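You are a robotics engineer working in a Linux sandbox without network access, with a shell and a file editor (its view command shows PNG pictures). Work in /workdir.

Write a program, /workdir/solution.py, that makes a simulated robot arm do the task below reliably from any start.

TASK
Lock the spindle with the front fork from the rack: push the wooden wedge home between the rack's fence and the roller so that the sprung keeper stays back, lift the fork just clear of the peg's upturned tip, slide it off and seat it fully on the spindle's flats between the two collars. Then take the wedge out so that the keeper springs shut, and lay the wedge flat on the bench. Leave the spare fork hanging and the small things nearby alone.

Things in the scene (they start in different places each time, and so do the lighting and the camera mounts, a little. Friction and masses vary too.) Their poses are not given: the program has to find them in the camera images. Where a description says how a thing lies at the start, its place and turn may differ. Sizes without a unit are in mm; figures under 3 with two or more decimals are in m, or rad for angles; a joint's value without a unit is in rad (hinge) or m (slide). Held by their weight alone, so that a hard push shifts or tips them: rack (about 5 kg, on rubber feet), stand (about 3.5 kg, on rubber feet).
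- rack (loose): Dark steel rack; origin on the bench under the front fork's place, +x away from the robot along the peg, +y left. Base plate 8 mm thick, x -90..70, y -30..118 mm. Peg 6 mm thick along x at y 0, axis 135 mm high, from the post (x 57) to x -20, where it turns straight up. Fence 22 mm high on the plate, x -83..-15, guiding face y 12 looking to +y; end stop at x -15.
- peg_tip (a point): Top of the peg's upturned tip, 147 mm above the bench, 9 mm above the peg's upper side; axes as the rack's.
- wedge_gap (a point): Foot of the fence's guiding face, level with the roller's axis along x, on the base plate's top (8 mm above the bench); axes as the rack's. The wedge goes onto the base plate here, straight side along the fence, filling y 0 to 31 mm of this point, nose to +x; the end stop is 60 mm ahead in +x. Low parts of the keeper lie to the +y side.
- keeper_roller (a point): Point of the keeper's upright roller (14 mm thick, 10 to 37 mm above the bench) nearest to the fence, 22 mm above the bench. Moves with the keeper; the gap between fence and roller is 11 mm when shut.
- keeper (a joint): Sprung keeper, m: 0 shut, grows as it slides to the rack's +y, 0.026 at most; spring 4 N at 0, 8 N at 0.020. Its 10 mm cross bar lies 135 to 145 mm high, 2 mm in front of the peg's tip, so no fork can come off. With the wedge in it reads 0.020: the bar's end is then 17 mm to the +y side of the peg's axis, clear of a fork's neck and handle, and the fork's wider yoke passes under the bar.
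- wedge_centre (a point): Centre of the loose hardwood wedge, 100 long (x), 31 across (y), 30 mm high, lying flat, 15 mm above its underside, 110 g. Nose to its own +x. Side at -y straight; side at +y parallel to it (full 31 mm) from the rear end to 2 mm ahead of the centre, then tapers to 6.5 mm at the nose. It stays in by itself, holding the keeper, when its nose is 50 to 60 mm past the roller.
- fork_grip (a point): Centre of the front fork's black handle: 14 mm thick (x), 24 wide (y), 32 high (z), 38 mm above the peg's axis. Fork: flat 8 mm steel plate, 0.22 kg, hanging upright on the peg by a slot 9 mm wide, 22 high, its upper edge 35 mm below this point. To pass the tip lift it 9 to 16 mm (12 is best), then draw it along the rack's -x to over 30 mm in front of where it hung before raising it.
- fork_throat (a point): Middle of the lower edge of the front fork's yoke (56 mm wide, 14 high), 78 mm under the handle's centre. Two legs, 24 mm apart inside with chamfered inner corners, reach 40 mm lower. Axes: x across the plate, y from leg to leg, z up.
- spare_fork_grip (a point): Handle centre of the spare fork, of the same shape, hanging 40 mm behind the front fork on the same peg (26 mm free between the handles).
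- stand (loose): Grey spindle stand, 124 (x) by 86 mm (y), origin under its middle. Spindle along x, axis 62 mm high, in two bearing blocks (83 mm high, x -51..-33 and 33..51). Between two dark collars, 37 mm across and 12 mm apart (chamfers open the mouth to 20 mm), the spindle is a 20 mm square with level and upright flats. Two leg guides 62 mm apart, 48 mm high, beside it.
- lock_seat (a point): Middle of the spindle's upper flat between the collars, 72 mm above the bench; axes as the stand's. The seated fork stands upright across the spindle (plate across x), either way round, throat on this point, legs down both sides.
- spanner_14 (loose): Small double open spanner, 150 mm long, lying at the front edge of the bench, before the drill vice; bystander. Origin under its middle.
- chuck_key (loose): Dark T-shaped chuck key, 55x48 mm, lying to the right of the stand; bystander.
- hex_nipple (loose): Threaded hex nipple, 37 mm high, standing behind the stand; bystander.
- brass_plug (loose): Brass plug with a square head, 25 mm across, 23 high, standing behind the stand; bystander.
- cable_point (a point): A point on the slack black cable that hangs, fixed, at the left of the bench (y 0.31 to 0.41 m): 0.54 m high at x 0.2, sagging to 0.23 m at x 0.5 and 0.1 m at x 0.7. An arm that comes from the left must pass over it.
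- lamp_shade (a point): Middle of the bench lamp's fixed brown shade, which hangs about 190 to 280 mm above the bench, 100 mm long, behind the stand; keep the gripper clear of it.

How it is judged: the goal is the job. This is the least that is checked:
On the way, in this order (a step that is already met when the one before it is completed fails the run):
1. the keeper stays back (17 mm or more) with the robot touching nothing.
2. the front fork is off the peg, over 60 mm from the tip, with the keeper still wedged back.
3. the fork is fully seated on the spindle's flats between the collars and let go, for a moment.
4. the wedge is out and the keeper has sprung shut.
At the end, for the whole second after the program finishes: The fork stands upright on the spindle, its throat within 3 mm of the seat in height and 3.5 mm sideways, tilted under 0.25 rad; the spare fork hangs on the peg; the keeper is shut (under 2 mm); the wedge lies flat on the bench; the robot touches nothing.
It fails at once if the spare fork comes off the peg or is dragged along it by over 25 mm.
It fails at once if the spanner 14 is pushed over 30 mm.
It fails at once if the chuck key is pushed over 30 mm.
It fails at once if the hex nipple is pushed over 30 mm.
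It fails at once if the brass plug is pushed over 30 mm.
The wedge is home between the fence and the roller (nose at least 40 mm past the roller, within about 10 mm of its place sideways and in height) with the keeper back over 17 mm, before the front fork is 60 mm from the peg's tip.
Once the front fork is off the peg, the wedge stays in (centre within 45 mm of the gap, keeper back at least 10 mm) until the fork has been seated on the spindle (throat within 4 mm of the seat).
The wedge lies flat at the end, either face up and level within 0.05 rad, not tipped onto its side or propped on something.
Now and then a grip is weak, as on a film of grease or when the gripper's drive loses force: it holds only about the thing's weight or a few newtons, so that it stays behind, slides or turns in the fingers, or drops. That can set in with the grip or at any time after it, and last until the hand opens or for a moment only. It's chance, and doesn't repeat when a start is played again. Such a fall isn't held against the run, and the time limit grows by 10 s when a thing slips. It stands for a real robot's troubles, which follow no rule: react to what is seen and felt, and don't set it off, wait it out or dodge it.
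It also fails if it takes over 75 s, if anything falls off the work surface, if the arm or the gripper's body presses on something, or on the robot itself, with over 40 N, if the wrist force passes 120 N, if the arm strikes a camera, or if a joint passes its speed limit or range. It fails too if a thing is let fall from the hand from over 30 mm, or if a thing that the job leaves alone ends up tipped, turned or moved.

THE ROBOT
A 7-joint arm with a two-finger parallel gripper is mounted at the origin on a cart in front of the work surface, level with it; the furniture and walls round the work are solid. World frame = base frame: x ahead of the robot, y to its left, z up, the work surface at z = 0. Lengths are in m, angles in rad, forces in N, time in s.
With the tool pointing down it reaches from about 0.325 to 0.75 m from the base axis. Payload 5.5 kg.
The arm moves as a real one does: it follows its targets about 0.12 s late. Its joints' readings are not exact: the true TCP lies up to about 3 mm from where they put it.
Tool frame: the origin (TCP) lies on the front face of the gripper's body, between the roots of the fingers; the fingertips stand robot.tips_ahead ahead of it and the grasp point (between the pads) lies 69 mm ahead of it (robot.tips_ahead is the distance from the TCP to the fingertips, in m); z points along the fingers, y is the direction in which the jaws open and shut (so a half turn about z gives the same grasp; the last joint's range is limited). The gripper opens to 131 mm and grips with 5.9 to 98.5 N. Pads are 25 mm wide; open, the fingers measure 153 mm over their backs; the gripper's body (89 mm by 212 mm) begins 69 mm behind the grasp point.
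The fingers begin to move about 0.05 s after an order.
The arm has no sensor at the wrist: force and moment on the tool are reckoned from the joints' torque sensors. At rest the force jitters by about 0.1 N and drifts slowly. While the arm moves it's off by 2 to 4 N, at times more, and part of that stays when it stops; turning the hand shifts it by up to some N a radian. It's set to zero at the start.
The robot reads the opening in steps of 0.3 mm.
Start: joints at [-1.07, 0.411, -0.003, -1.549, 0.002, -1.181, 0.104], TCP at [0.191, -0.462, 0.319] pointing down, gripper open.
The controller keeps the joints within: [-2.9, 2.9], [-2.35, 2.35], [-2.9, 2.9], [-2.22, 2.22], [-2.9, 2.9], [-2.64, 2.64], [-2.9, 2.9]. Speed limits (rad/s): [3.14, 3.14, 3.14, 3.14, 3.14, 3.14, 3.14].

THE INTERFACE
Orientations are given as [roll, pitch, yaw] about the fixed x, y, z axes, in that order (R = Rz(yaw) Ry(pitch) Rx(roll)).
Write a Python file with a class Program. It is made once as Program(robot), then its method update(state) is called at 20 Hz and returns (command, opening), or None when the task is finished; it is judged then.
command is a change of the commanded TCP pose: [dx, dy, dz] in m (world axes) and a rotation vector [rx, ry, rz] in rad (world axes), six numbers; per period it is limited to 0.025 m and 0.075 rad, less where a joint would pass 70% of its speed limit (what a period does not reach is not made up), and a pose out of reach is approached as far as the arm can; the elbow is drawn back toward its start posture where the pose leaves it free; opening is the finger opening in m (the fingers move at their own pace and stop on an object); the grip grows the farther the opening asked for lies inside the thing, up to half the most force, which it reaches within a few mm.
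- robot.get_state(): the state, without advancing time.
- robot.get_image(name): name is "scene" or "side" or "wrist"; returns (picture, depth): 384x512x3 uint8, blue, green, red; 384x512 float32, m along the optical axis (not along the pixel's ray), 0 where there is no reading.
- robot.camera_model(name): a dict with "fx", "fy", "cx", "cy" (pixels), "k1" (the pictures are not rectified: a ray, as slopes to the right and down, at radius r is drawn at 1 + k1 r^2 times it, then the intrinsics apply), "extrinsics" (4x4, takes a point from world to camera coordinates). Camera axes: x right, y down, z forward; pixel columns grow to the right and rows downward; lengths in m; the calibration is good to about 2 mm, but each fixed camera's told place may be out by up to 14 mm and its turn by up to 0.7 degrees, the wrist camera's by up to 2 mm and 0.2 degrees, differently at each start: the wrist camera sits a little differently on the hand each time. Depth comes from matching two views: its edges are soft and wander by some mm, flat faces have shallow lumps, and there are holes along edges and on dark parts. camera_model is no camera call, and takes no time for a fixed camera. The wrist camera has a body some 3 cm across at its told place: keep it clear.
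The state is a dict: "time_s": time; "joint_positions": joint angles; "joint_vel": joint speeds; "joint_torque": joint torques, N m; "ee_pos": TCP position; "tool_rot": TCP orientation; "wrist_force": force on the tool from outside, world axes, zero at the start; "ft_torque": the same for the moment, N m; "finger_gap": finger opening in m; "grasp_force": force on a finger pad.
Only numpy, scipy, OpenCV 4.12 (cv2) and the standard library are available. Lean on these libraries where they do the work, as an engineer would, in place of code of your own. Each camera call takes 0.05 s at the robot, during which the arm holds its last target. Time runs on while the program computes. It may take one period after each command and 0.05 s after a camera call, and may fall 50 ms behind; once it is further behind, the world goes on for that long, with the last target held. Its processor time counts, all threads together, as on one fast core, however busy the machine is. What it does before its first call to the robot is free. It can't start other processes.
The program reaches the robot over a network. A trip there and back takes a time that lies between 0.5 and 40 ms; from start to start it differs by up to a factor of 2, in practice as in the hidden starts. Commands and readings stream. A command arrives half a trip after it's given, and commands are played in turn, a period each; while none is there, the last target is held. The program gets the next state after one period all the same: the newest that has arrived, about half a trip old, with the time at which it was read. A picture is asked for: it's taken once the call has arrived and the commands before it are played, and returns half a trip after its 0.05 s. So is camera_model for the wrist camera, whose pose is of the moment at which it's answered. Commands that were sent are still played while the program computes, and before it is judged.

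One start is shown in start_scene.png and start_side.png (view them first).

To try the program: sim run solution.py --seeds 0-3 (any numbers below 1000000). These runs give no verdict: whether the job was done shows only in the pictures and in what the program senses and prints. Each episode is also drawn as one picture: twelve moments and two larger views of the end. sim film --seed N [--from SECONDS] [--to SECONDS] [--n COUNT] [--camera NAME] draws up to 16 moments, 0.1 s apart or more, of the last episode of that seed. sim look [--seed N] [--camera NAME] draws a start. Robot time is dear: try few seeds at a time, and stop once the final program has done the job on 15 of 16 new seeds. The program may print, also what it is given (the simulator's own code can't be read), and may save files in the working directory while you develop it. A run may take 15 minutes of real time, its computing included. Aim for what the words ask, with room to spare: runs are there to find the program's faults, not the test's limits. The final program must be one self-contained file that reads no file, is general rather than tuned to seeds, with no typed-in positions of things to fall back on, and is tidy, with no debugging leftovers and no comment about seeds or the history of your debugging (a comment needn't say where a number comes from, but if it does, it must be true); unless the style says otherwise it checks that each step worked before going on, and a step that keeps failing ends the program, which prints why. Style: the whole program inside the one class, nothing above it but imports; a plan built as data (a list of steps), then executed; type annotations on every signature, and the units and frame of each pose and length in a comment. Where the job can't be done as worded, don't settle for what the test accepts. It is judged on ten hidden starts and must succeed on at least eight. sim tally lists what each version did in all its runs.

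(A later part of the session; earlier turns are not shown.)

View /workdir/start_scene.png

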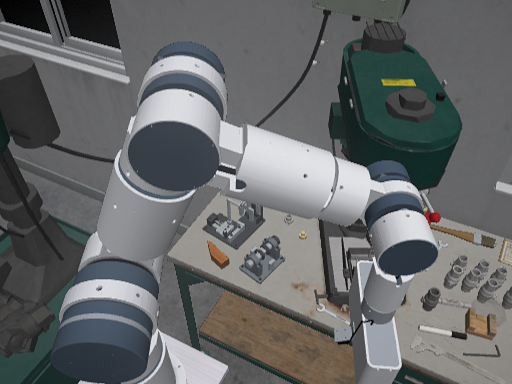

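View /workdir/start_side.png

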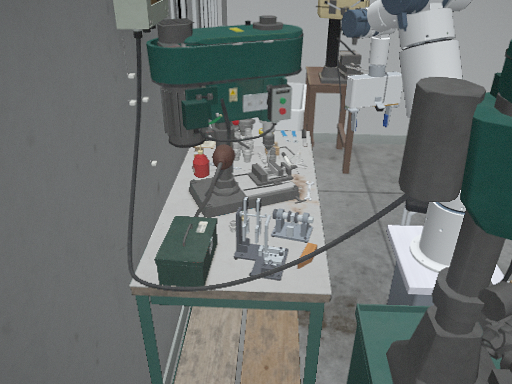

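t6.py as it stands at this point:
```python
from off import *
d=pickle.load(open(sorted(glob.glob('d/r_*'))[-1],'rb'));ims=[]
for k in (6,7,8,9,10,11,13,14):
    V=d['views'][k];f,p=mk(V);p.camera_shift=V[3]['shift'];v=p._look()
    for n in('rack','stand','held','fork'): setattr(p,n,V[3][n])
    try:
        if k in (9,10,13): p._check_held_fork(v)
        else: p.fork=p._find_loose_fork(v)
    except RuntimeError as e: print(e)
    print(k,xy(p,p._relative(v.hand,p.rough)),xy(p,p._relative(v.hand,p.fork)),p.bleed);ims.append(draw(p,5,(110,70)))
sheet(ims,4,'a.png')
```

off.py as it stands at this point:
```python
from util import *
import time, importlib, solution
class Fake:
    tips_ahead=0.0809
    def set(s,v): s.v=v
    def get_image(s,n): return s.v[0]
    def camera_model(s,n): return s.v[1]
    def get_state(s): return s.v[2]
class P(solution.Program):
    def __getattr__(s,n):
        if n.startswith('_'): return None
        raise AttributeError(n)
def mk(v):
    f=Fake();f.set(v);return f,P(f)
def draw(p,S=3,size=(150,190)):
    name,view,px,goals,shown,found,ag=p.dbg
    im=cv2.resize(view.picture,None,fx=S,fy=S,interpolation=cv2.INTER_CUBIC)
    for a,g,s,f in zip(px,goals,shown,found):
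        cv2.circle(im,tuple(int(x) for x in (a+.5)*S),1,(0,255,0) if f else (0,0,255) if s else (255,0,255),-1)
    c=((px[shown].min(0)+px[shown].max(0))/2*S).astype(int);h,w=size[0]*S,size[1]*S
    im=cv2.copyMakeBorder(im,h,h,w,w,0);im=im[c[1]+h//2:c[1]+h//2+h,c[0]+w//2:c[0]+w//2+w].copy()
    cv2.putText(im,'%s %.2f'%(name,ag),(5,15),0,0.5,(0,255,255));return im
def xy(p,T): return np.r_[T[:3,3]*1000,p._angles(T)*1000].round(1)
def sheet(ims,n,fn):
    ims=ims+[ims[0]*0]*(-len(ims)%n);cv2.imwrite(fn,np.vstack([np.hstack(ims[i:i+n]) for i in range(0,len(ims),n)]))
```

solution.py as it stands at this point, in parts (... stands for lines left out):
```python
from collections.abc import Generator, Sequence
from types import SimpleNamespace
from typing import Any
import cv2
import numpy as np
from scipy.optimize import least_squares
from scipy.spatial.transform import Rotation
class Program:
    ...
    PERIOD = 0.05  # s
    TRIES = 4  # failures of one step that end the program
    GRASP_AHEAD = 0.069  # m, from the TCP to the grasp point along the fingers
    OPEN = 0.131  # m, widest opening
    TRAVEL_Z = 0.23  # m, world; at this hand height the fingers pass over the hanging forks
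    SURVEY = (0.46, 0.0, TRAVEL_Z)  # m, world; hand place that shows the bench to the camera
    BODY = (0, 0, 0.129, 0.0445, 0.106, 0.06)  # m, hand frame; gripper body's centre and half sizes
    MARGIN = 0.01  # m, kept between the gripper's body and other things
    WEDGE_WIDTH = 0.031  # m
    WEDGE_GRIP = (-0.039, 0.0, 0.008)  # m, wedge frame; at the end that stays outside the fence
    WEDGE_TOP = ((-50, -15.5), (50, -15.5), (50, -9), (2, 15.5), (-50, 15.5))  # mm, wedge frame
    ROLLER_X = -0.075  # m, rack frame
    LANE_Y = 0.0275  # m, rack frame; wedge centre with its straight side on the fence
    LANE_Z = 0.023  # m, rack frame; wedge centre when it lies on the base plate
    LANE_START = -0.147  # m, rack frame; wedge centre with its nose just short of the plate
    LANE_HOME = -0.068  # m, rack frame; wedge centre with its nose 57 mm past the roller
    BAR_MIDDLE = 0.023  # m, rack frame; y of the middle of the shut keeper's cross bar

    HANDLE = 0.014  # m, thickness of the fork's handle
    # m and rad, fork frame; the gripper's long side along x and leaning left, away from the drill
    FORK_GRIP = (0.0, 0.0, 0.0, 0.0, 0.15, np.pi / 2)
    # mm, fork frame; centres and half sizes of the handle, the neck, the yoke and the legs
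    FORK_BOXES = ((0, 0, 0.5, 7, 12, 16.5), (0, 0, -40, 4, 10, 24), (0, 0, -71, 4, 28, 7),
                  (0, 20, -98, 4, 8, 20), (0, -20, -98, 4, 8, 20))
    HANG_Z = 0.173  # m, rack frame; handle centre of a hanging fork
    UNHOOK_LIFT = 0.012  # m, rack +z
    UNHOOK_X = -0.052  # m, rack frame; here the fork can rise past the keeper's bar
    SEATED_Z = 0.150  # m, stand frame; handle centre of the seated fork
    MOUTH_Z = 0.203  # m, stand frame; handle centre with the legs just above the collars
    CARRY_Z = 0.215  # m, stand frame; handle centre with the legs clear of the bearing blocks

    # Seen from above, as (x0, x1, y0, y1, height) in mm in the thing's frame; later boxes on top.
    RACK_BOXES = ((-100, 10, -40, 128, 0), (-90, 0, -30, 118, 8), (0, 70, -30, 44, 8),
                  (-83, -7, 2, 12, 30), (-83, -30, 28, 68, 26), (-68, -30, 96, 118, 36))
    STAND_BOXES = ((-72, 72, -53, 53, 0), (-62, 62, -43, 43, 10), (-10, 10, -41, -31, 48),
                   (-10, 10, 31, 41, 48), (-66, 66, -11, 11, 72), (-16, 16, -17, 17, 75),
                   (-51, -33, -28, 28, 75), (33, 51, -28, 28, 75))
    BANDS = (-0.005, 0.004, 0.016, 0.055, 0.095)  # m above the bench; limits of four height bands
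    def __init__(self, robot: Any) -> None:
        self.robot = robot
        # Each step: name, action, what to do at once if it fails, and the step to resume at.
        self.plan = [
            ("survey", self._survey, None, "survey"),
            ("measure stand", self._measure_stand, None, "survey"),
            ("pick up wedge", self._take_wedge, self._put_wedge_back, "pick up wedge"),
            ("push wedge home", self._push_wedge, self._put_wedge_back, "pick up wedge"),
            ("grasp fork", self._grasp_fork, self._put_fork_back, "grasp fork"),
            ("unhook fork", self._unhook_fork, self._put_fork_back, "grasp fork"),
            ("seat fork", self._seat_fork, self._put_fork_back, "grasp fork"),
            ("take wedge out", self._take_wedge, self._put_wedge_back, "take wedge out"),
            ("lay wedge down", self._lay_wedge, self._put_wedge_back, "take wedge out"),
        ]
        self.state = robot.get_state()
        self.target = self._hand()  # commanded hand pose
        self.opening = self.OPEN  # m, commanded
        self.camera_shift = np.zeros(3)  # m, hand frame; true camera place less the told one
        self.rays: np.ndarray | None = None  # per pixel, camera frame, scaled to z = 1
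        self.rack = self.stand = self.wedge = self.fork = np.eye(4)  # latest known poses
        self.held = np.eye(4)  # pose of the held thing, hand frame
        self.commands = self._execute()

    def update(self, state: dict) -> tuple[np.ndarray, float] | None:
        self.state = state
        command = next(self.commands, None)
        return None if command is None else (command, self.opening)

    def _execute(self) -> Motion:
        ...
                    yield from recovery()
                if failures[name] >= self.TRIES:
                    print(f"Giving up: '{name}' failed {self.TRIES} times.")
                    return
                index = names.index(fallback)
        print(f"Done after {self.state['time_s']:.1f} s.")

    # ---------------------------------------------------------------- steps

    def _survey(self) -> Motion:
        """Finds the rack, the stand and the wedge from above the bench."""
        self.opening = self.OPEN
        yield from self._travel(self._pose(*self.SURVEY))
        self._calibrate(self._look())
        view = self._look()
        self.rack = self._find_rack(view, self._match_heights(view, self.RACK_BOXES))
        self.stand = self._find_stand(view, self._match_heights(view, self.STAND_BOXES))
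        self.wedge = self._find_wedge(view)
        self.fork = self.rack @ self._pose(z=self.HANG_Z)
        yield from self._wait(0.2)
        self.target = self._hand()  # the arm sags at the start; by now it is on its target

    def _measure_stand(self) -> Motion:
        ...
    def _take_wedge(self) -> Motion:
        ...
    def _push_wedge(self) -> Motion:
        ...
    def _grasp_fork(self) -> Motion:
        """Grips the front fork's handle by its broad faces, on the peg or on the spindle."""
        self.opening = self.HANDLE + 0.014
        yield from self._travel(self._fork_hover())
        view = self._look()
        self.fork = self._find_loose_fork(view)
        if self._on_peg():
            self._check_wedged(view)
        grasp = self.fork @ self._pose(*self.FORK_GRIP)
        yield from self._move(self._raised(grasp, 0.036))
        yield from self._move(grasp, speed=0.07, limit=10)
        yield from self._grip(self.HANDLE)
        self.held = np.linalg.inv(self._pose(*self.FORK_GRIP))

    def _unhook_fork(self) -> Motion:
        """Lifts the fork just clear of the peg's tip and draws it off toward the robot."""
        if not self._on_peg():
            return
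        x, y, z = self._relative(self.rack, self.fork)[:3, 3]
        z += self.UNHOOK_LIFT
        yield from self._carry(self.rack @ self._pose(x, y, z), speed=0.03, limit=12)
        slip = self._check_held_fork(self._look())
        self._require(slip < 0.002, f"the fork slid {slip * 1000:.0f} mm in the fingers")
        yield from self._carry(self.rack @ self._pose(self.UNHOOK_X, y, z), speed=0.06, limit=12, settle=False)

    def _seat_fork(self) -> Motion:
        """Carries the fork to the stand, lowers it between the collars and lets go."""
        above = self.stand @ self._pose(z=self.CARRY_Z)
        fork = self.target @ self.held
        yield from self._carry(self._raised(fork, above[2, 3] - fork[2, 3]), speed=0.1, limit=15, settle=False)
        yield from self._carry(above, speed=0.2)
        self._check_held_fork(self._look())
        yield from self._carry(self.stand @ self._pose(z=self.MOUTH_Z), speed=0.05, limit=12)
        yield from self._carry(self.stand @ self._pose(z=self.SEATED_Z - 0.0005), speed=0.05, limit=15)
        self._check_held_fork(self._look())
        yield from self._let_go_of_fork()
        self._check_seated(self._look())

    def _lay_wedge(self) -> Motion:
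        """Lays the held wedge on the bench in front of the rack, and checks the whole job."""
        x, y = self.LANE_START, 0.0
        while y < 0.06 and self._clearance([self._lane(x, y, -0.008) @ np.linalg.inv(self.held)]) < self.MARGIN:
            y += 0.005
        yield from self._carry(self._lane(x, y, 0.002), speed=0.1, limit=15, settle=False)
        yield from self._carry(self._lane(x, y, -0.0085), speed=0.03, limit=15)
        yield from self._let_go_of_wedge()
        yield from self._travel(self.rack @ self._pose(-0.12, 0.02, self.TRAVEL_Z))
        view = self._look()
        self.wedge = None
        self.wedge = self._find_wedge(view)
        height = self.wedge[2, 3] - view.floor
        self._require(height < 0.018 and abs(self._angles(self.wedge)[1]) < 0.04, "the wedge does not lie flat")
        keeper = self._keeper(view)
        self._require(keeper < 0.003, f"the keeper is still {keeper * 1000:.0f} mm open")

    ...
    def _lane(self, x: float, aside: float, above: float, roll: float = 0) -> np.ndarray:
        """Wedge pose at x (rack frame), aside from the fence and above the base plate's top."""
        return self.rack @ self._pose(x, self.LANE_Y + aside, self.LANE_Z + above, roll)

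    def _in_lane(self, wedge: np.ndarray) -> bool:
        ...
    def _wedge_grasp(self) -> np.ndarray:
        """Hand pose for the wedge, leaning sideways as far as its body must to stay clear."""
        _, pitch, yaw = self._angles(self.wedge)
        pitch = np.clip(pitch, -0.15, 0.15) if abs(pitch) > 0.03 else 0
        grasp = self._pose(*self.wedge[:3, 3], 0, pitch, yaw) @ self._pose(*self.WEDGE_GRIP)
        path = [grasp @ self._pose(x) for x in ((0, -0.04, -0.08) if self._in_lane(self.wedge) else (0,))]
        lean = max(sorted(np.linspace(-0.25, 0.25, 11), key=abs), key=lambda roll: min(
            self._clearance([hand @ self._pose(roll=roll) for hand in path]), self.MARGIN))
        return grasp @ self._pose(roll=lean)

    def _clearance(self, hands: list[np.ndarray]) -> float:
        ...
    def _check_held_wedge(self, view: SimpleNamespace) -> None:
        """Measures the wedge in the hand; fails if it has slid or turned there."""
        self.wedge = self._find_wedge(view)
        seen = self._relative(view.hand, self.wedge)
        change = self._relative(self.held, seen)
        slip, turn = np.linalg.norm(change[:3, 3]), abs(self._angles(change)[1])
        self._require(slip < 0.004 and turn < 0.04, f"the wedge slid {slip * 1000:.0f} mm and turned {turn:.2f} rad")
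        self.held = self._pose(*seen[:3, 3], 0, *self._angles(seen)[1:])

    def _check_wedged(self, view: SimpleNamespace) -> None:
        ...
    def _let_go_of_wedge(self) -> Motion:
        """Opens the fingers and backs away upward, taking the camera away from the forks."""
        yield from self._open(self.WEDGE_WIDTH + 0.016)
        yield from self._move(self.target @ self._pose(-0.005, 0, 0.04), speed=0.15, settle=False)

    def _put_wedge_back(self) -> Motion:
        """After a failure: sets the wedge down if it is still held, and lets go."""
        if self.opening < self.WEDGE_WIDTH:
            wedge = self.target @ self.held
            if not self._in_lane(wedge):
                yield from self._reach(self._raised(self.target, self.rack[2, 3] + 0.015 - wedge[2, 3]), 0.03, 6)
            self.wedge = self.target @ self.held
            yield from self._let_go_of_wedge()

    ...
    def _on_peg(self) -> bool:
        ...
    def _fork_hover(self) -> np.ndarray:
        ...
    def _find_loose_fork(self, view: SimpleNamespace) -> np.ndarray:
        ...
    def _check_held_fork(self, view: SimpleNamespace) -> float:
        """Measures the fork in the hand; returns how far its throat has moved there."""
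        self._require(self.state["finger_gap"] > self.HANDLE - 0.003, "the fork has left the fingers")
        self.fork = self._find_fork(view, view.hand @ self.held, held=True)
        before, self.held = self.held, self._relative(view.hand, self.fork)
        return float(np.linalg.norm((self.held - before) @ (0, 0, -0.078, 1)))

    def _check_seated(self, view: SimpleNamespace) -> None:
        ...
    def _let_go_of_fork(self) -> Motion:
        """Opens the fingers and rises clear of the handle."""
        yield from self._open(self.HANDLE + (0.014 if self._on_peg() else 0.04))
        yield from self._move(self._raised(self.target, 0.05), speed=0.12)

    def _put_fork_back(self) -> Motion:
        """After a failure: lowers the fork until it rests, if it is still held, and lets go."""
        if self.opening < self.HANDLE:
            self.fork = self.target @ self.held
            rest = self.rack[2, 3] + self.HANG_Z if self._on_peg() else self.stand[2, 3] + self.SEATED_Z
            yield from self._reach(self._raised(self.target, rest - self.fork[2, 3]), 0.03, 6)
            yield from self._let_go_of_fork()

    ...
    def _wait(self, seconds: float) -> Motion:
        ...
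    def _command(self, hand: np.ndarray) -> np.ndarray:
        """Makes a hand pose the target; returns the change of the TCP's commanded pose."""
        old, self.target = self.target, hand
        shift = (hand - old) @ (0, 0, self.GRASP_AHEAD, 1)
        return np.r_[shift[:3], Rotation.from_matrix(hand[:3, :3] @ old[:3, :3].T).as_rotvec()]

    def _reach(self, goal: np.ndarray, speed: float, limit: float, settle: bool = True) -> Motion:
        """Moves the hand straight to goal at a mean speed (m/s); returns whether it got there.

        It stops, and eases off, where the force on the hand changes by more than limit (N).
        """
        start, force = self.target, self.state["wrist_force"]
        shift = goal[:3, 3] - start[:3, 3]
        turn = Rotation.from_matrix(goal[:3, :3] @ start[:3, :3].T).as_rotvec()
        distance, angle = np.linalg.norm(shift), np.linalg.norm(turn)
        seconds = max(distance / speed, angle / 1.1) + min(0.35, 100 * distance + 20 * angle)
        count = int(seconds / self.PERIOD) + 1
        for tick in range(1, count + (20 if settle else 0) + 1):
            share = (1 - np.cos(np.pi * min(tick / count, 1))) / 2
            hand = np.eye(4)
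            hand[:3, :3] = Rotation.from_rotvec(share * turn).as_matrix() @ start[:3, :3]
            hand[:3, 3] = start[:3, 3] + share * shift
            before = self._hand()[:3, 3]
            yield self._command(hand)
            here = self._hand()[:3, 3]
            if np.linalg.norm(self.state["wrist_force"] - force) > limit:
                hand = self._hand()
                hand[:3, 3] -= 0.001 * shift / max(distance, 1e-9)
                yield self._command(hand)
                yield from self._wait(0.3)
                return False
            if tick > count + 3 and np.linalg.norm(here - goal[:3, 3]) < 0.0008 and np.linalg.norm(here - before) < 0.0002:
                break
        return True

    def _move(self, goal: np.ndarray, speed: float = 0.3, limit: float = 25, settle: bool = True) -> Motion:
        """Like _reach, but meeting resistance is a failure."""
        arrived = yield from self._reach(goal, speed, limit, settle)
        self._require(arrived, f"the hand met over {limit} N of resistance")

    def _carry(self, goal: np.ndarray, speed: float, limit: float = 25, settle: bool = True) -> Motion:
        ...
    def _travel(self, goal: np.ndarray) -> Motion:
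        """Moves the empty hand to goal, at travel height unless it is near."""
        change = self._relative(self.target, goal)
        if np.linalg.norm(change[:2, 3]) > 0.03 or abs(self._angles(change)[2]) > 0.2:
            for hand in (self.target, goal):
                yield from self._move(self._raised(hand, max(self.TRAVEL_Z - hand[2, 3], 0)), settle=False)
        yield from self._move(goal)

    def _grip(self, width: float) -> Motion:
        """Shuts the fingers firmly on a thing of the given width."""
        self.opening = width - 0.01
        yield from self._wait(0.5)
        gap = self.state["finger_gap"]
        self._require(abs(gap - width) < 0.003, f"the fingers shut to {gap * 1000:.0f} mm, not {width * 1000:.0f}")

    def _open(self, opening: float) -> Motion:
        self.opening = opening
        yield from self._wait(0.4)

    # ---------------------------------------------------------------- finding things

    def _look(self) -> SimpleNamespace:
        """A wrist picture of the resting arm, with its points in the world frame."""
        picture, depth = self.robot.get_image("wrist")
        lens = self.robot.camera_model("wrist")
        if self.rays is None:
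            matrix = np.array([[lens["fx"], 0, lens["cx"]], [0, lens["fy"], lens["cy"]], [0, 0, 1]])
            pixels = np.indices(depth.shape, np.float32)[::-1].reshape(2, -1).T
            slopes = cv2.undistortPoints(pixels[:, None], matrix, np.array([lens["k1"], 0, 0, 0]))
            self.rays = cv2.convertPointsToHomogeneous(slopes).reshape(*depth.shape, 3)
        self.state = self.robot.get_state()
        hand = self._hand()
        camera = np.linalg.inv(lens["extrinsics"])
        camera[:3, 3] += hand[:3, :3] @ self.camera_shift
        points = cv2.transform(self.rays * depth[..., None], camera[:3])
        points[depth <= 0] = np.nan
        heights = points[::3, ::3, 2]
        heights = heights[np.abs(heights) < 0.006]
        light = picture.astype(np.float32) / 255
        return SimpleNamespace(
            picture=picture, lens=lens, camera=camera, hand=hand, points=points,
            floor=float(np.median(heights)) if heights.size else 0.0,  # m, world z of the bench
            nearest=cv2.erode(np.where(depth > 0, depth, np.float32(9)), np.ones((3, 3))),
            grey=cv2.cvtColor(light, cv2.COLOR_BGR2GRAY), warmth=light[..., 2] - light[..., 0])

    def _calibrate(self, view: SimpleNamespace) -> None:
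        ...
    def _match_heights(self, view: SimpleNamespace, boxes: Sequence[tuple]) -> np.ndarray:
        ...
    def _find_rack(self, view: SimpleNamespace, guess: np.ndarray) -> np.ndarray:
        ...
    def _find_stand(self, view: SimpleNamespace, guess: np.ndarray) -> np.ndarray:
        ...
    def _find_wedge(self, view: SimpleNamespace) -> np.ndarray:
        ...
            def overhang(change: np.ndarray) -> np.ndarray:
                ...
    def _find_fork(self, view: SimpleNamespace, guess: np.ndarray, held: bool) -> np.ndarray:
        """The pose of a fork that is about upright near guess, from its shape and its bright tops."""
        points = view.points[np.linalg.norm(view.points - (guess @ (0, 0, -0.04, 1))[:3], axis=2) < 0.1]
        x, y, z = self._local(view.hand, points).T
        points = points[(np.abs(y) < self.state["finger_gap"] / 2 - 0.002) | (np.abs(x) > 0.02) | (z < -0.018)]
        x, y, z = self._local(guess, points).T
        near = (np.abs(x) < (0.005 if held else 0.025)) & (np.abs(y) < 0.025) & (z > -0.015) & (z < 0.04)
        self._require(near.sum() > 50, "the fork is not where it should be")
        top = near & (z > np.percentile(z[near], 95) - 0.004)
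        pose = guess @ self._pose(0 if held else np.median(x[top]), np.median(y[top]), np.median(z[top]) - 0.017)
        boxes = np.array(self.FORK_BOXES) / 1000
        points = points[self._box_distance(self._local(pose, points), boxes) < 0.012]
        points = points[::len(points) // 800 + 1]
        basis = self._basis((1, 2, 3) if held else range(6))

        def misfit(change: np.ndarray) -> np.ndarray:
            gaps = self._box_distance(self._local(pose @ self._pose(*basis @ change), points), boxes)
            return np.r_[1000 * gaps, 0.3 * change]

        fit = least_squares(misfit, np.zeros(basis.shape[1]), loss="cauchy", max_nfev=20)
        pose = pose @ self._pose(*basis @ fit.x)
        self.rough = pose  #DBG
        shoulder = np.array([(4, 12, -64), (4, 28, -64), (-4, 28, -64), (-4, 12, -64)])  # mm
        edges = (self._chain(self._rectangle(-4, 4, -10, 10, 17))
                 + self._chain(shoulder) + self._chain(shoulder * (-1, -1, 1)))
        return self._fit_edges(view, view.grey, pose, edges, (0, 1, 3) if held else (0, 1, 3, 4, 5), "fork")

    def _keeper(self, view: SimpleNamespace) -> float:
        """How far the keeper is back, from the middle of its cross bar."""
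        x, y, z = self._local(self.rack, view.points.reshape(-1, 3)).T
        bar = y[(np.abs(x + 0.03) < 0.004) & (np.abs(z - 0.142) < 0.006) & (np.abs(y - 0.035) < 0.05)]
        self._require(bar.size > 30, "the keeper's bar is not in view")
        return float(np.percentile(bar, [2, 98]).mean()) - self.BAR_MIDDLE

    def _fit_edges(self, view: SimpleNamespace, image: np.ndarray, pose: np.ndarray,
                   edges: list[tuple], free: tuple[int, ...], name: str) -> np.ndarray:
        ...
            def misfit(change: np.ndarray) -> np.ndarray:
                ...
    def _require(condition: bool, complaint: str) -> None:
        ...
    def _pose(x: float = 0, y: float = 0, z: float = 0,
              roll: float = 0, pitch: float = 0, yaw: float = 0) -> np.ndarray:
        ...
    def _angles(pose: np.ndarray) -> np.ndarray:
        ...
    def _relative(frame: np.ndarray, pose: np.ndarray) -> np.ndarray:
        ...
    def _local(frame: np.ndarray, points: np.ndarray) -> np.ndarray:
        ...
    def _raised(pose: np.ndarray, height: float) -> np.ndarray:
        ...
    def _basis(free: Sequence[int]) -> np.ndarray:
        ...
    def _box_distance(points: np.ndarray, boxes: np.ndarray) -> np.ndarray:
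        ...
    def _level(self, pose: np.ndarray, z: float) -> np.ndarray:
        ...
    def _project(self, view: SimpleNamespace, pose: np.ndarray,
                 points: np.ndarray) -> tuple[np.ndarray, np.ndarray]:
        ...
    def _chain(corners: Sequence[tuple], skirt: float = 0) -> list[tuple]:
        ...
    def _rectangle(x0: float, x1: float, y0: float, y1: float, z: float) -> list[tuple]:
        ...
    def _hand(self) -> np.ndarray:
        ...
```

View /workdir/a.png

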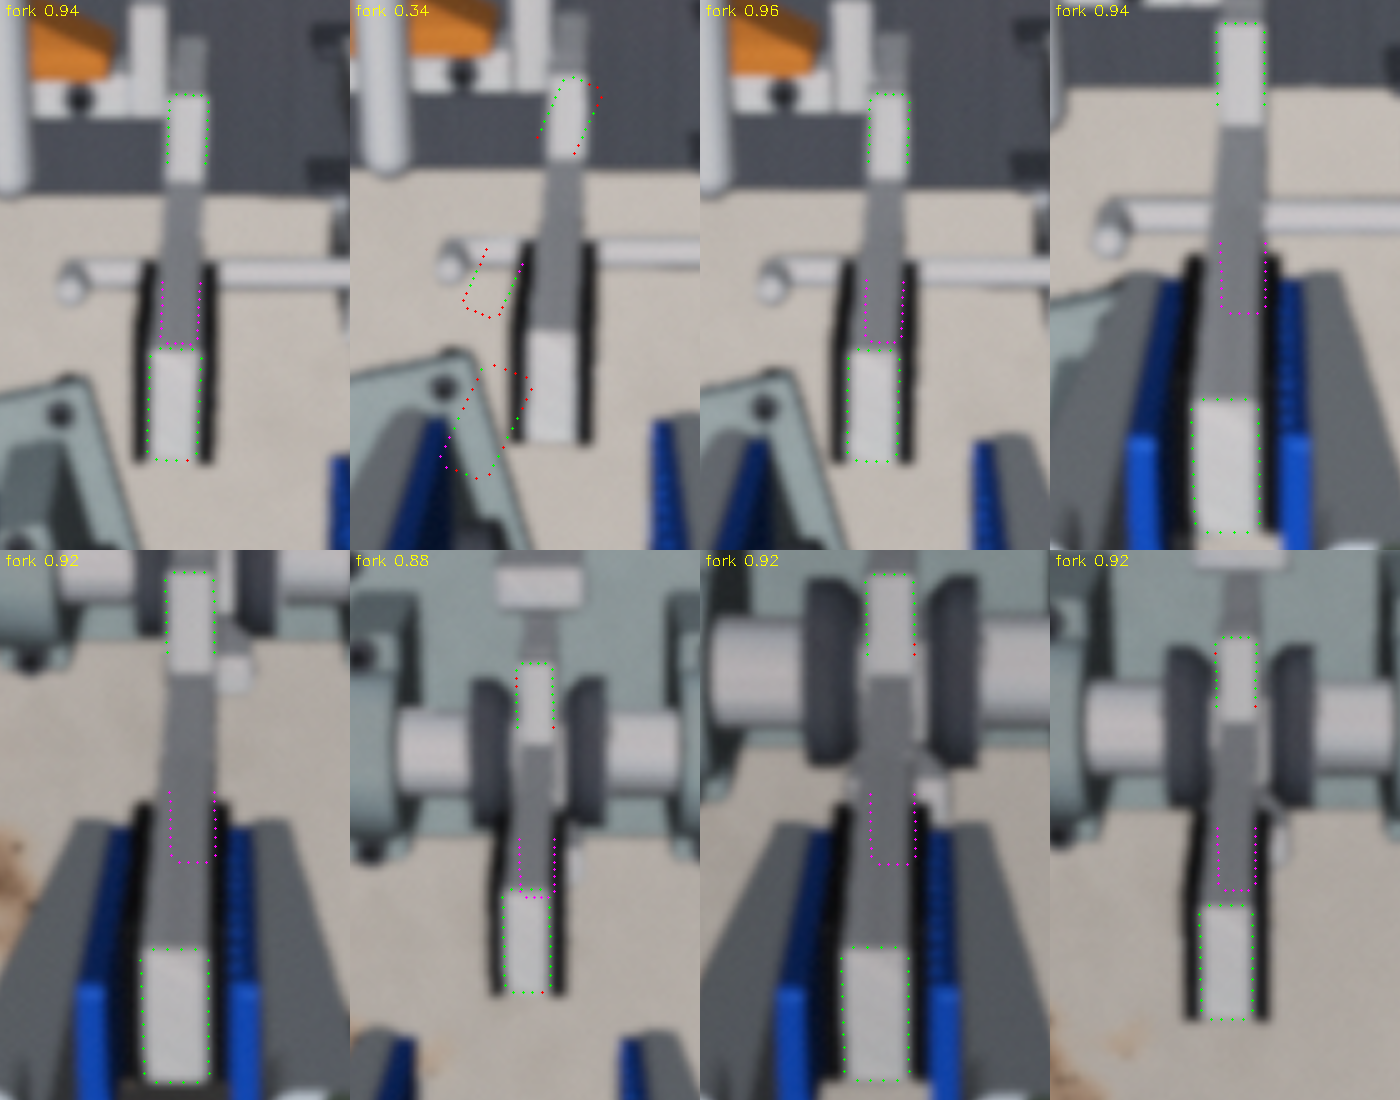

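```bash
cd /workdir; cat > steps.txt <<'E'
    # ---------------------------------------------------------------- steps

    def _survey(self) -> Motion:
        """Finds the rack, the stand and the wedge from above the bench."""
        yield from self._travel(self._pose(*self.SURVEY))
        self._calibrate(self._look())
        view = self._look()
        self.rack = self._find_rack(view, self._match_heights(view, self.RACK_BOXES))
        self.stand = self._find_stand(view, self._match_heights(view, self.STAND_BOXES))
        self.wedge = self._find_wedge(view)
        self.fork = self.rack @ self._pose(z=self.HANG_Z)
        yield from self._wait(0.1)
        self.target = self._hand()  # the arm sags at the start; by now it is on its target

    def _grasp_wedge(self) -> Motion:
        """Grips the wedge's rear end, wherever it lies."""
        if self.wedge is None:
            yield from self._travel(self._pose(*self.SURVEY))
            self.wedge = self._find_wedge(self._look())
        self.opening = self.WEDGE_WIDTH + 0.018
        yield from self._travel(self._raised(self._wedge_grasp(), 0.04))
        self.wedge = None
        self.wedge = self._find_wedge(self._look())
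        grasp = self._wedge_grasp()
        yield from self._move([(self._raised(grasp, 0.03), 0.06), (grasp, 0.08)])
        yield from self._grip(self.WEDGE_WIDTH)
        wedge = self._relative(self._hand(), self.wedge)
        self.held = self._pose(wedge[0, 3], 0, wedge[2, 3], pitch=self._angles(wedge)[1])

    def _aim_wedge(self) -> Motion:
        """Carries the wedge, low, to the mouth of the gap and measures the two together."""
        if self._in_lane(self.wedge):
            return
        start = self._lane(self.LANE_START, 0.002, self.PUSH_HEIGHT)
        hand = start @ np.linalg.inv(self.held)
        lifted = self._raised(self.target, max(hand[2, 3] - self.target[2, 3], 0.002))
        unturned = lifted.copy()
        unturned[:2, 3] = hand[:2, 3]
        yield from self._move([(lifted, 0.05), (unturned, 0.15), (hand, 0.15)])
        view = self._look()
        self.rack = self._find_rack(view, self.rack)
        self._check_held_wedge(view)

    def _push_wedge(self) -> Motion:
        """Pushes the wedge along the fence, lets go, and checks that the keeper stays back."""
        x = self._relative(self.rack, self.wedge)[0, 3]
        path = [(self._lane(x, 0.002, self.PUSH_HEIGHT), 0.01),
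                (self._lane(max(x, -0.122), 0.002, self.PUSH_HEIGHT), 0.05),
                (self._lane(self.LANE_HOME, 0.0005, self.PUSH_HEIGHT), 0.045),
                (self._lane(self.LANE_HOME, 0.0003, 0.0015), 0.01)]
        yield from self._carry(path, limit=35)
        self.wedge = self._lane(self.LANE_HOME, 0, 0)
        yield from self._let_go_of_wedge()
        view = self._look()
        self.wedge = None
        self.rack = self._find_rack(view, self.rack)
        self.wedge = self._find_wedge(view)
        past = self._relative(self.rack, self.wedge)[0, 3] + 0.05 - self.ROLLER_X
        self._require(past > 0.051, f"the nose is only {past * 1000:.0f} mm past the roller")
        keeper = self._keeper(view)
        self._require(keeper > 0.017, f"the keeper is only {keeper * 1000:.0f} mm back")

    def _grasp_fork(self) -> Motion:
        """Grips the front fork's handle by its broad faces, on the peg or on the spindle."""
        base = self._fork_base()
        self.opening = self.HANDLE + 0.014
        yield from self._travel(base @ self._pose(z=self.TRAVEL_Z) @ self._pose(*self.FORK_GRIP))
        view = self._look()
        if base is self.rack:
            self.rack = self._find_rack(view, self.rack)
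        self.fork = self._find_loose_fork(view)
        roll, pitch, _ = self._angles(self.fork)
        grasp = self._pose(*self.fork[:3, 3], roll, pitch, self._angles(base)[2]) @ self._pose(*self.FORK_GRIP)
        yield from self._move([(self._raised(grasp, 0.04), 0.04), (grasp, 0.07)], limit=12)
        yield from self._grip(self.HANDLE)
        self.held = np.linalg.inv(self._pose(*self.FORK_GRIP))

    def _unhook_fork(self) -> Motion:
        """Lifts the fork just clear of the peg's tip and draws it off toward the robot."""
        if self._fork_base() is not self.rack:
            return
        x, y, z = self._relative(self.rack, self.fork)[:3, 3]
        z += self.UNHOOK_LIFT
        yield from self._carry([(self.rack @ self._pose(x, y, z), 0.03)], limit=14)
        slip = self._check_held_fork(self._look())
        self._require(slip < 0.002, f"the fork slid {slip * 1000:.0f} mm in the fingers")
        yield from self._carry([(self.rack @ self._pose(self.UNHOOK_X, y, z), 0.06)], limit=12, settle=False)

    def _seat_fork(self) -> Motion:
        """Carries the fork to the stand, lowers it between the collars and lets go."""
        above = self.stand @ self._pose(z=self.CARRY_Z)
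        fork = self.target @ self.held
        yield from self._carry([(self._raised(fork, above[2, 3] - fork[2, 3]), 0.1), (above, 0.2)])
        view = self._look()
        self._check_held_fork(view)
        self.stand = self._find_stand(view, self.stand)
        yield from self._carry([(self.stand @ self._pose(z=self.MOUTH_Z), 0.05)], limit=12)
        seat = self.stand @ self._pose(z=self.SEATED_Z) @ np.linalg.inv(self.held)
        yield from self._reach([(self._raised(seat, 0.004), 0.06), (seat, 0.02)], limit=10)
        self._check_held_fork(self._look())
        self._check_seated()
        yield from self._let_go_of_fork()
        self.fork = self._find_loose_fork(self._look())
        self._check_seated()

    def _withdraw_wedge(self) -> Motion:
        """Draws the wedge back along the fence until it is clear of the base plate."""
        if self._in_lane(self.wedge):
            x, _, _ = self._relative(self.rack, self.wedge)[:3, 3]
            lean = self._angles(self._relative(self.rack, self.target))[0]
            lift = 0.004 + 0.015 * abs(lean)
            path = [(self._lane(x, 0.0005, lift, lean), 0.02), (self._lane(self.LANE_START, 0.001, lift, lean), 0.07)]
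            yield from self._carry(path, limit=35)
        else:
            yield from self._move([(self._raised(self.target, 0.012), 0.05)])
        self._check_held_wedge(self._look())

    def _lay_wedge(self) -> Motion:
        """Lays the wedge on the bench in front of the rack, and checks it and the keeper."""
        hands = [self._lane(self.LANE_START, aside, -0.008) @ np.linalg.inv(self.held)
                 for aside in np.arange(0, 0.06, 0.005)]
        hand = max(hands, key=lambda pose: self._clearance([pose]))
        yield from self._move([(self._raised(hand, 0.01), 0.1)], settle=False)
        yield from self._reach([(hand, 0.03)], limit=8)
        self.wedge = hand @ self.held
        yield from self._let_go_of_wedge(settle=False)
        yield from self._move([(self.target @ self._pose(z=0.05), 0.3), (self._lane(-0.13, 0, 0.18), 0.3)])
        view = self._look()
        self.wedge = None
        self.wedge = self._find_wedge(view)
        flat = self.wedge[2, 3] - view.floor < 0.0175 and abs(self._angles(self.wedge)[1]) < 0.035
        self._require(flat, "the wedge does not lie flat on the bench")
        keeper = self._keeper(view)
        self._require(keeper < 0.003, f"the keeper is still {keeper * 1000:.0f} mm open")

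    # ---------------------------------------------------------------- wedge

    def _lane(self, x: float, aside: float, above: float, roll: float = 0) -> np.ndarray:
        """Wedge pose at x (rack frame), aside from the fence and above the base plate's top."""
        return self.rack @ self._pose(x, self.LANE_Y + aside, self.LANE_Z + above, roll)

    def _in_lane(self, wedge: np.ndarray) -> bool:
        """Whether the wedge's nose is between the fence and the roller, or past them."""
        x, y, _, _ = self._relative(self.rack, wedge) @ (0.05, -0.012, 0, 1)
        return x > -0.08 and 0.01 < y < 0.03

    def _wedge_grasp(self) -> np.ndarray:
        """Hand pose for the wedge, leaning sideways as far as its body must to stay clear."""
        _, pitch, yaw = self._angles(self.wedge)
        pitch = np.clip(pitch, -0.15, 0.15) if abs(pitch) > 0.03 else 0
        grasp = self._pose(*self.wedge[:3, 3], 0, pitch, yaw) @ self._pose(*self.WEDGE_GRIP)
        path = [grasp @ self._pose(x) for x in ((0, -0.04, -0.08) if self._in_lane(self.wedge) else (0,))]
        lean = max(sorted(np.linspace(-0.25, 0.25, 11), key=abs),
                   key=lambda roll: self._clearance([hand @ self._pose(roll=roll) for hand in path]))
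        return grasp @ self._pose(roll=lean)

    def _clearance(self, hands: list[np.ndarray]) -> float:
        """Least distance, up to MARGIN, from the gripper's body to the keeper, stand and fork."""
        keeper = np.linspace((-0.035, -0.003, 0.145), (-0.035, 0.07, 0.145), 8)  # rack frame
        blocks = np.linspace((-0.066, 0.01, 0.08), (0.066, 0.01, 0.08), 8)  # stand frame
        fork = np.linspace((0, 0.012, -0.06), (0, 0.012, 0.017), 8)  # fork frame
        keeper = np.vstack([keeper * (1, 1, share) for share in (0.65, 0.8, 1)])
        points = np.vstack([self._local(np.linalg.inv(frame), part) for frame, part in (
            (self.rack, keeper), (self.stand, blocks), (self.fork, fork))])
        gaps = [self._box_distance(self._local(hand, points), np.array([self.BODY])).min() for hand in hands]
        return min(*gaps, self.MARGIN)

    def _check_held_wedge(self, view: SimpleNamespace) -> None:
        """Measures the wedge in the hand; fails if it has slid or turned there."""
        self.wedge = self._find_wedge(view)
        seen = self._relative(view.hand, self.wedge)
        change = self._relative(self.held, seen)
        self.held = self._pose(*seen[:3, 3], 0, *self._angles(seen)[1:])
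        slip, turn = np.linalg.norm(change[:3, 3]), abs(self._angles(change)[1])
        self._require(slip < 0.005 and turn < 0.04, f"the wedge slid {slip * 1000:.0f} mm and turned {turn:.2f} rad")

    def _let_go_of_wedge(self, settle: bool = True) -> Motion:
        """Opens the fingers and backs away upward, taking the camera away from the forks."""
        yield from self._open(self.WEDGE_WIDTH + 0.016)
        yield from self._reach([(self.target @ self._pose(-0.003, 0, 0.04), 0.15)], settle=settle)

    def _put_wedge_back(self) -> Motion:
        """After a failure: sets the wedge down if it is still held, and lets go."""
        if self.opening < self.WEDGE_WIDTH:
            wedge = self.target @ self.held
            rest = self.rack[2, 3] + (self.LANE_Z if self._in_lane(wedge) else 0.015) + self.WEDGE_GRIP[2]
            yield from self._reach([(self._raised(self.target, min(rest - self.target[2, 3], 0)), 0.04)], 8, False)
            yield from self._wait(0.2)
            self.wedge = self._level(wedge, rest - self.WEDGE_GRIP[2])
            yield from self._let_go_of_wedge(settle=False)

    # ---------------------------------------------------------------- fork

    def _fork_base(self) -> np.ndarray:
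        """The rack's or the stand's pose, whichever the fork was last nearer to."""
        return min(self.rack, self.stand, key=lambda base: np.linalg.norm(base[:2, 3] - self.fork[:2, 3]))

    def _find_loose_fork(self, view: SimpleNamespace) -> np.ndarray:
        """The pose of the fork that hangs on the peg or stands on the spindle."""
        base = self._fork_base()
        place = (-0.005, 0, self.HANG_Z) if base is self.rack else (0, 0, self.SEATED_Z + 0.01)
        return self._find_fork(view, base @ self._pose(*place), held=False)

    def _check_held_fork(self, view: SimpleNamespace) -> float:
        """Measures the fork in the hand; returns how far its throat has moved there."""
        self.fork = self._find_fork(view, view.hand @ self.held, held=True)
        before, self.held = self.held, self._relative(view.hand, self.fork)
        return float(np.linalg.norm((self.held - before) @ self.THROAT))

    def _check_seated(self) -> None:
        """Fails unless the fork, as last measured, stands on the spindle's flat."""
        x, y, z, _ = self._relative(self.stand, self.fork) @ self.THROAT - (0, 0, 0.072, 0)
        self._require(z < 0.003 and np.hypot(x, y) < 0.005,
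                      f"the throat is {z * 1000:.0f} mm above the seat and {np.hypot(x, y) * 1000:.0f} mm beside it")

    def _let_go_of_fork(self) -> Motion:
        """Opens the fingers and rises clear of the handle."""
        yield from self._open(self.HANDLE + (0.014 if self._fork_base() is self.rack else 0.04))
        yield from self._reach([(self._raised(self.target, 0.055), 0.15)])

    def _put_fork_back(self) -> Motion:
        """After a failure: lowers the fork until it rests, if it is still held, and lets go."""
        if self.opening < self.HANDLE:
            self.fork = self.target @ self.held
            base = self._fork_base()
            rest = base[2, 3] + (self.HANG_Z if base is self.rack else self.SEATED_Z)
            if self.gripped is not None:
                yield from self._reach([(self._raised(self.target, rest - self.fork[2, 3]), 0.03)], limit=7)
            yield from self._let_go_of_fork()

    # ---------------------------------------------------------------- moving

    def _wait(self, seconds: float) -> Motion:
        for _ in range(round(seconds / self.PERIOD)):
            yield np.zeros(6)

    def _command(self, hand: np.ndarray) -> np.ndarray:
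        """Makes a hand pose the target; returns the change of the TCP's commanded pose."""
        old, self.target = self.target, hand
        shift = (hand - old) @ (0, 0, self.GRASP_AHEAD, 1)
        return np.r_[shift[:3], Rotation.from_matrix(hand[:3, :3] @ old[:3, :3].T).as_rotvec()]

    def _trajectory(self, path: Path) -> np.ndarray:
        """Rows of (x, y, z, roll, pitch, yaw), one per period, along path with its corners rounded."""
        poses = [self.target] + [pose for pose, _ in path]
        knots = np.array([np.r_[pose[:3, 3], self._angles(pose)] for pose in poses])
        knots[:, 5] = np.unwrap(knots[:, 5])
        legs = np.diff(knots, axis=0)
        seconds = np.maximum(np.linalg.norm(legs[:, :3], axis=1) / [speed for _, speed in path],
                             np.linalg.norm(legs[:, 3:] * (3, 3, 1), axis=1) / self.TURN_SPEED)
        times = np.r_[0, np.cumsum(seconds + 1e-6)]
        window = np.hanning(11)[1:-1]
        ticks = np.arange(2 - window.size, times[-1] / self.PERIOD + window.size) * self.PERIOD
        return np.array([np.convolve(np.interp(ticks, times, column), window / window.sum(), "valid")
                         for column in knots.T]).T

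    def _reach(self, path: Path, limit: float = 25, settle: bool = True) -> Motion:
        """Takes the hand along path; returns whether it got to the end.

        It stops where the force against the motion passes limit (N), or the held thing is lost.
        """
        rows = self._trajectory(path)
        heading = np.zeros(3)
        for tick in range(len(rows) + (15 if settle else 0)):
            goal, before = self._pose(*rows[min(tick, len(rows) - 1)]), self._hand()
            lead = goal[:3, 3] - self.target[:3, 3]
            if np.linalg.norm(lead) > 1e-5:
                heading = lead / np.linalg.norm(lead)
            yield self._command(goal)
            hand, force = self._hand(), self.state["wrist_force"] - self.tare
            if self.gripped is not None and self.state["finger_gap"] < self.gripped - 0.004:
                self.gripped = None
                return False
            if -force @ heading > limit or np.linalg.norm(force) > limit + 30:
                yield self._command(hand)
                yield from self._wait(0.25)
                return False
            error, step = (np.linalg.norm(hand[:3, 3] - other[:3, 3]) for other in (goal, before))
            if tick > len(rows) + 1 and error < 0.001 and step < 0.0003:
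                break
        return True

    def _move(self, path: Path, limit: float = 25, settle: bool = True) -> Motion:
        """Like _reach, but stopping short is a failure."""
        holding = self.gripped is not None
        arrived = yield from self._reach(path, limit, settle)
        self._require(not holding or self.gripped is not None, "the thing has slipped out of the fingers")
        self._require(arrived, f"the hand met over {limit} N of resistance")

    def _carry(self, path: Path, limit: float = 25, settle: bool = True) -> Motion:
        """Like _move, for a path of the held thing's poses."""
        yield from self._move([(pose @ np.linalg.inv(self.held), speed) for pose, speed in path], limit, settle)

    def _travel(self, goal: np.ndarray) -> Motion:
        """Moves the empty hand to goal, at travel height unless it is near."""
        change = self._relative(self.target, goal)
        far = np.linalg.norm(goal[:2, 3] - self.target[:2, 3]) > 0.05 or abs(self._angles(change)[2]) > 0.3
        vias = [self._raised(hand, max(self.TRAVEL_Z - hand[2, 3], 0)) for hand in (self.target, goal) if far]
        yield from self._move([(hand, 0.35 if far else 0.1) for hand in vias + [goal]])

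    def _grip(self, width: float) -> Motion:
        """Shuts the fingers firmly on a thing of the given width."""
        self.opening = width - 0.01
        yield from self._wait(0.35)
        gap = self.state["finger_gap"]
        self._require(abs(gap - width) < 0.003, f"the fingers shut to {gap * 1000:.0f} mm, not {width * 1000:.0f}")
        self.gripped = width

    def _open(self, opening: float) -> Motion:
        self.opening, self.gripped = opening, None
        yield from self._wait(0.25)

E
python3 - <<'E'
s=open('solution.py').read()
def rep(a,b):
    global s
    assert s.count(a)==1,a
    s=s.replace(a,b)
a=s.index("    # ---------------------------------------------------------------- steps");b=s.index("    # ---------------------------------------------------------------- finding")
s=s[:a]+open('steps.txt').read()+s[b:]
a=s.index('            ("measure stand"');b=s.index("        ]\n        self.state")
s=s[:a]+'''            ("grasp wedge", self._grasp_wedge, self._put_wedge_back, "grasp wedge"),
            ("aim wedge", self._aim_wedge, self._put_wedge_back, "grasp wedge"),
            ("push wedge home", self._push_wedge, self._put_wedge_back, "grasp wedge"),
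            ("grasp fork", self._grasp_fork, self._put_fork_back, "grasp fork"),
            ("unhook fork", self._unhook_fork, self._put_fork_back, "grasp fork"),
            ("seat fork", self._seat_fork, self._put_fork_back, "grasp fork"),
            ("grasp wedge again", self._grasp_wedge, self._put_wedge_back, "grasp wedge again"),
            ("withdraw wedge", self._withdraw_wedge, self._put_wedge_back, "grasp wedge again"),
            ("lay wedge down", self._lay_wedge, self._put_wedge_back, "grasp wedge again"),
'''+s[b:]
rep("\n    PERIOD =","    Path = list[tuple[np.ndarray, float]]  # poses to pass, each with the speed (m/s) toward it\n\n    PERIOD =")
rep("    TRIES =","    TURN_SPEED = 1.3  # rad/s\n    TRIES =")
rep("    BAR_MIDDLE","    PUSH_HEIGHT = 0.005  # m above the base plate; room for the wrist to bend under the push\n    BAR_MIDDLE")
rep("FORK_GRIP = (0.0, 0.0, 0.0,","FORK_GRIP = (0.0, 0.0, -0.004,")
rep("    HANG_Z =","    THROAT = (0, 0, -0.078, 1)  # m, fork frame, homogeneous\n    HANG_Z =")
rep("CARRY_Z = 0.215","CARRY_Z = 0.222")
rep("(0, 0, 0.5, 7, 12, 16.5)","(0, 0, 0.5, 7, 11, 16.5)")
rep("        self.commands =","        self.gripped: float | None = None  # m, width of the thing in the fingers\n        self.tare = np.zeros(3)  # N, world; the force reading with the hand free\n        self.commands =")
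rep("        self.gripped = width\n","        self.gripped = width\n")
rep("        hand = self._hand()\n        camera =","        if np.linalg.norm(self.state[\"wrist_force\"] - self.tare) < 8:\n            self.tare = self.state[\"wrist_force\"]\n        hand = self._hand()\n        camera =")
rep("""        points = points[(np.abs(y) < self.state["finger_gap"] / 2 - 0.002) | (np.abs(x) > 0.02) | (z < -0.018)]
""","""        points = points[(held & (np.abs(y) < 0.005)) | (np.abs(x) > 0.025) | (z < -0.019)]  # not the fingers
""")
rep("basis = self._basis((1, 2, 3) if held else range(6))","basis = self._basis((1, 2, 3) if held else (0, 1, 2, 3, 4))")
rep("(0, 1, 3) if held else (0, 1, 3, 4, 5)","(0, 1, 3) if held else (0, 1, 3, 4)")
open('solution.py','w').write(s)
E
python3 t6.py; cat > t7.py <<'E'
from off import *
d=pickle.load(open(sorted(glob.glob('d/r_*'))[-1],'rb'));ims=[]
for k in (2,10,11,12,13,14):
    V=d['views'][k];f,p=mk(V);p.camera_shift=V[3]['shift'];v=p._look();g=V[3]['stand']@p._pose(0.002,-0.002,0,yaw=0.01)
    print(k,xy(p,p._find_stand(v,g)),p.dbg[-1],p.bleed)
for l in d['log']:
    if 19.9<l[0]['time_s']<21 or 54<l[0]['time_s']<55.1: print(round(l[0]['time_s'],2),l[0]['joint_positions'].round(4),l[0]['wrist_force'].round(1))
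E
python3 t7.py | awk 'NR<=6 || NR%3==0'; python3 mkdbg.py; sim run dbg.py --seeds 0,1,3,4
```

```text
6 [    9.8    -0.6   -56.7   151.4   -18.8 -1574.4] [   10.9    -1.6   -56.5   154.8   -15.  -1573.9] 0.03378416984164039
7 [    7.      1.4   -55.8   157.5   -24.5 -1575. ] [    8.3     0.2   -55.5   146.9   -12.9 -1573.1] 0.011683882141189483
8 [    7.4     1.1   -56.1   156.6   -16.8 -1573.6] [    8.3     0.2   -55.9   149.2   -12.9 -1573. ] -0.042499287001580614
9 [   -0.9     0.      0.5   162.1    -0.  -1570.8] [    0.3    -0.1     0.7   154.7    -0.  -1570.8] -0.008405232651034553
10 [   -0.9    -0.1     0.6   162.8     0.  -1570.8] [    0.     -0.1     0.7   156.7    -0.  -1570.8] -0.04270478470223612
11 [   10.3     0.5   -79.    164.1   -22.4 -1574.6] [   11.4    -0.    -78.8   152.6     0.7 -1570.8] -0.1268964279901931
13 [   -0.7    -0.1    -0.2   166.      0.  -1570.8] [    0.2    -0.1    -0.    153.      0.  -1570.8] -0.04634088012238212
14 [    6.3     0.6   -48.5   158.    -28.3 -1575. ] [    7.     -0.3   -48.3   149.7    -0.6 -1570.6] -0.08479543196026541
2 [512.7 -87.4   0.8   0.    0.   71.6] 0.9517543859649122 -0.10186307132641405
10 [513.8 -88.    1.3   0.    0.   76.1] 0.9358974358974359 0.1026346865276216
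11 [513.3 -87.9   1.2   0.    0.   74.1] 0.8757062146892656 0.04756912351390279
12 [513.3 -88.2   1.2   0.    0.   75.8] 0.9280575539568345 0.12261138296481633
13 [512.8 -88.    1.    0.    0.   73.7] 0.8808290155440415 -0.13793784373120274
14 [513.  -87.8   1.1   0.    0.   72.6] 0.9030612244897959 -0.062285087386925606
20.02 [ 0.3237  0.7793 -0.0856 -1.664   0.0945 -0.7077  0.3384] [-9.4  2.5  4.1]
20.17 [ 0.3215  0.7791 -0.0823 -1.6651  0.0905 -0.7062  0.3415] [-10.    2.2   5.2]
20.32 [ 0.3195  0.779  -0.0791 -1.6662  0.0868 -0.7051  0.3444] [-9.7  2.9  8. ]
20.47 [ 0.3177  0.7786 -0.0761 -1.6671  0.0834 -0.7048  0.3471] [-10.2   3.2  13.4]
20.62 [ 0.3161  0.7782 -0.0735 -1.6679  0.0803 -0.7045  0.3504] [-10.8   4.2  20. ]
20.77 [ 0.3144  0.7777 -0.0709 -1.6688  0.0771 -0.7043  0.3532] [-11.4   4.2  22.9]
20.92 [ 0.3121  0.7783 -0.0679 -1.6699  0.0732 -0.6988  0.3547] [0.2 2.3 1.1]
54.1 [ 0.3217  0.7709 -0.0818 -1.6703  0.0882 -0.7054  0.3454] [-0.1 -0.5  1. ]
54.25 [ 0.3192  0.7753 -0.078  -1.6731  0.0852 -0.6978  0.348 ] [-0.7  1.   0.6]
54.4 [ 0.3174  0.7752 -0.0751 -1.6746  0.0819 -0.6961  0.3506] [ 0.  -0.2  1.6]
54.55 [ 0.3158  0.775  -0.0721 -1.676   0.0791 -0.6958  0.3533] [-0.5  0.8  4.4]
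54.7 [ 0.3142  0.7746 -0.0695 -1.6767  0.076  -0.696   0.3556] [-2.2  1.7 12.8]
54.85 [ 0.3129  0.7741 -0.0672 -1.6773  0.0732 -0.6963  0.3579] [-4.1  2.7 20.3]
55.0 [ 0.3114  0.7737 -0.0649 -1.6778  0.0705 -0.6966  0.3603] [-6.4  2.6 26.5]
seed 0: ran (45.04 s, 0.57 s of it while the program computed)
  peaks (forces smoothed over 0.04 s; joint_speed as a share of its limit): {'wrist_N': 24.81, 'joint_speed': 0.49}
  printed:
    33.8 s: 'withdraw wedge' failed: the thing has slipped out of the fingers
    Done after 43.7 s.
    log 1799222395570
seed 1: ran (38.68 s, 0.61 s of it while the program computed)
  peaks (forces smoothed over 0.04 s; joint_speed as a share of its limit): {'wrist_N': 23.81, 'joint_speed': 0.41}
  printed:
    Done after 37.3 s.
    log 1799222395625
seed 3: ran (47.54 s, 0.72 s of it while the program computed)
  peaks (forces smoothed over 0.04 s; joint_speed as a share of its limit): {'wrist_N': 24.81, 'joint_speed': 0.45}
  printed:
    21.5 s: 'unhook fork' failed: the fork slid 11 mm in the fingers
    Done after 46.2 s.
    log 1799222395575
seed 4: ran (40.03 s, 0.56 s of it while the program computed)
  peaks (forces smoothed over 0.04 s; joint_speed as a share of its limit): {'wrist_N': 26.85, 'joint_speed': 0.43}
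  printed:
    Done after 38.7 s.
    log 1799222395529
seed 0 drawn, picture: /workdir/pics/film_19_0.png
seed 1 drawn, picture: /workdir/pics/film_19_1.png
seed 3 drawn, picture: /workdir/pics/film_19_3.png
seed 4 drawn, picture: /workdir/pics/film_19_4.png
4 run
```

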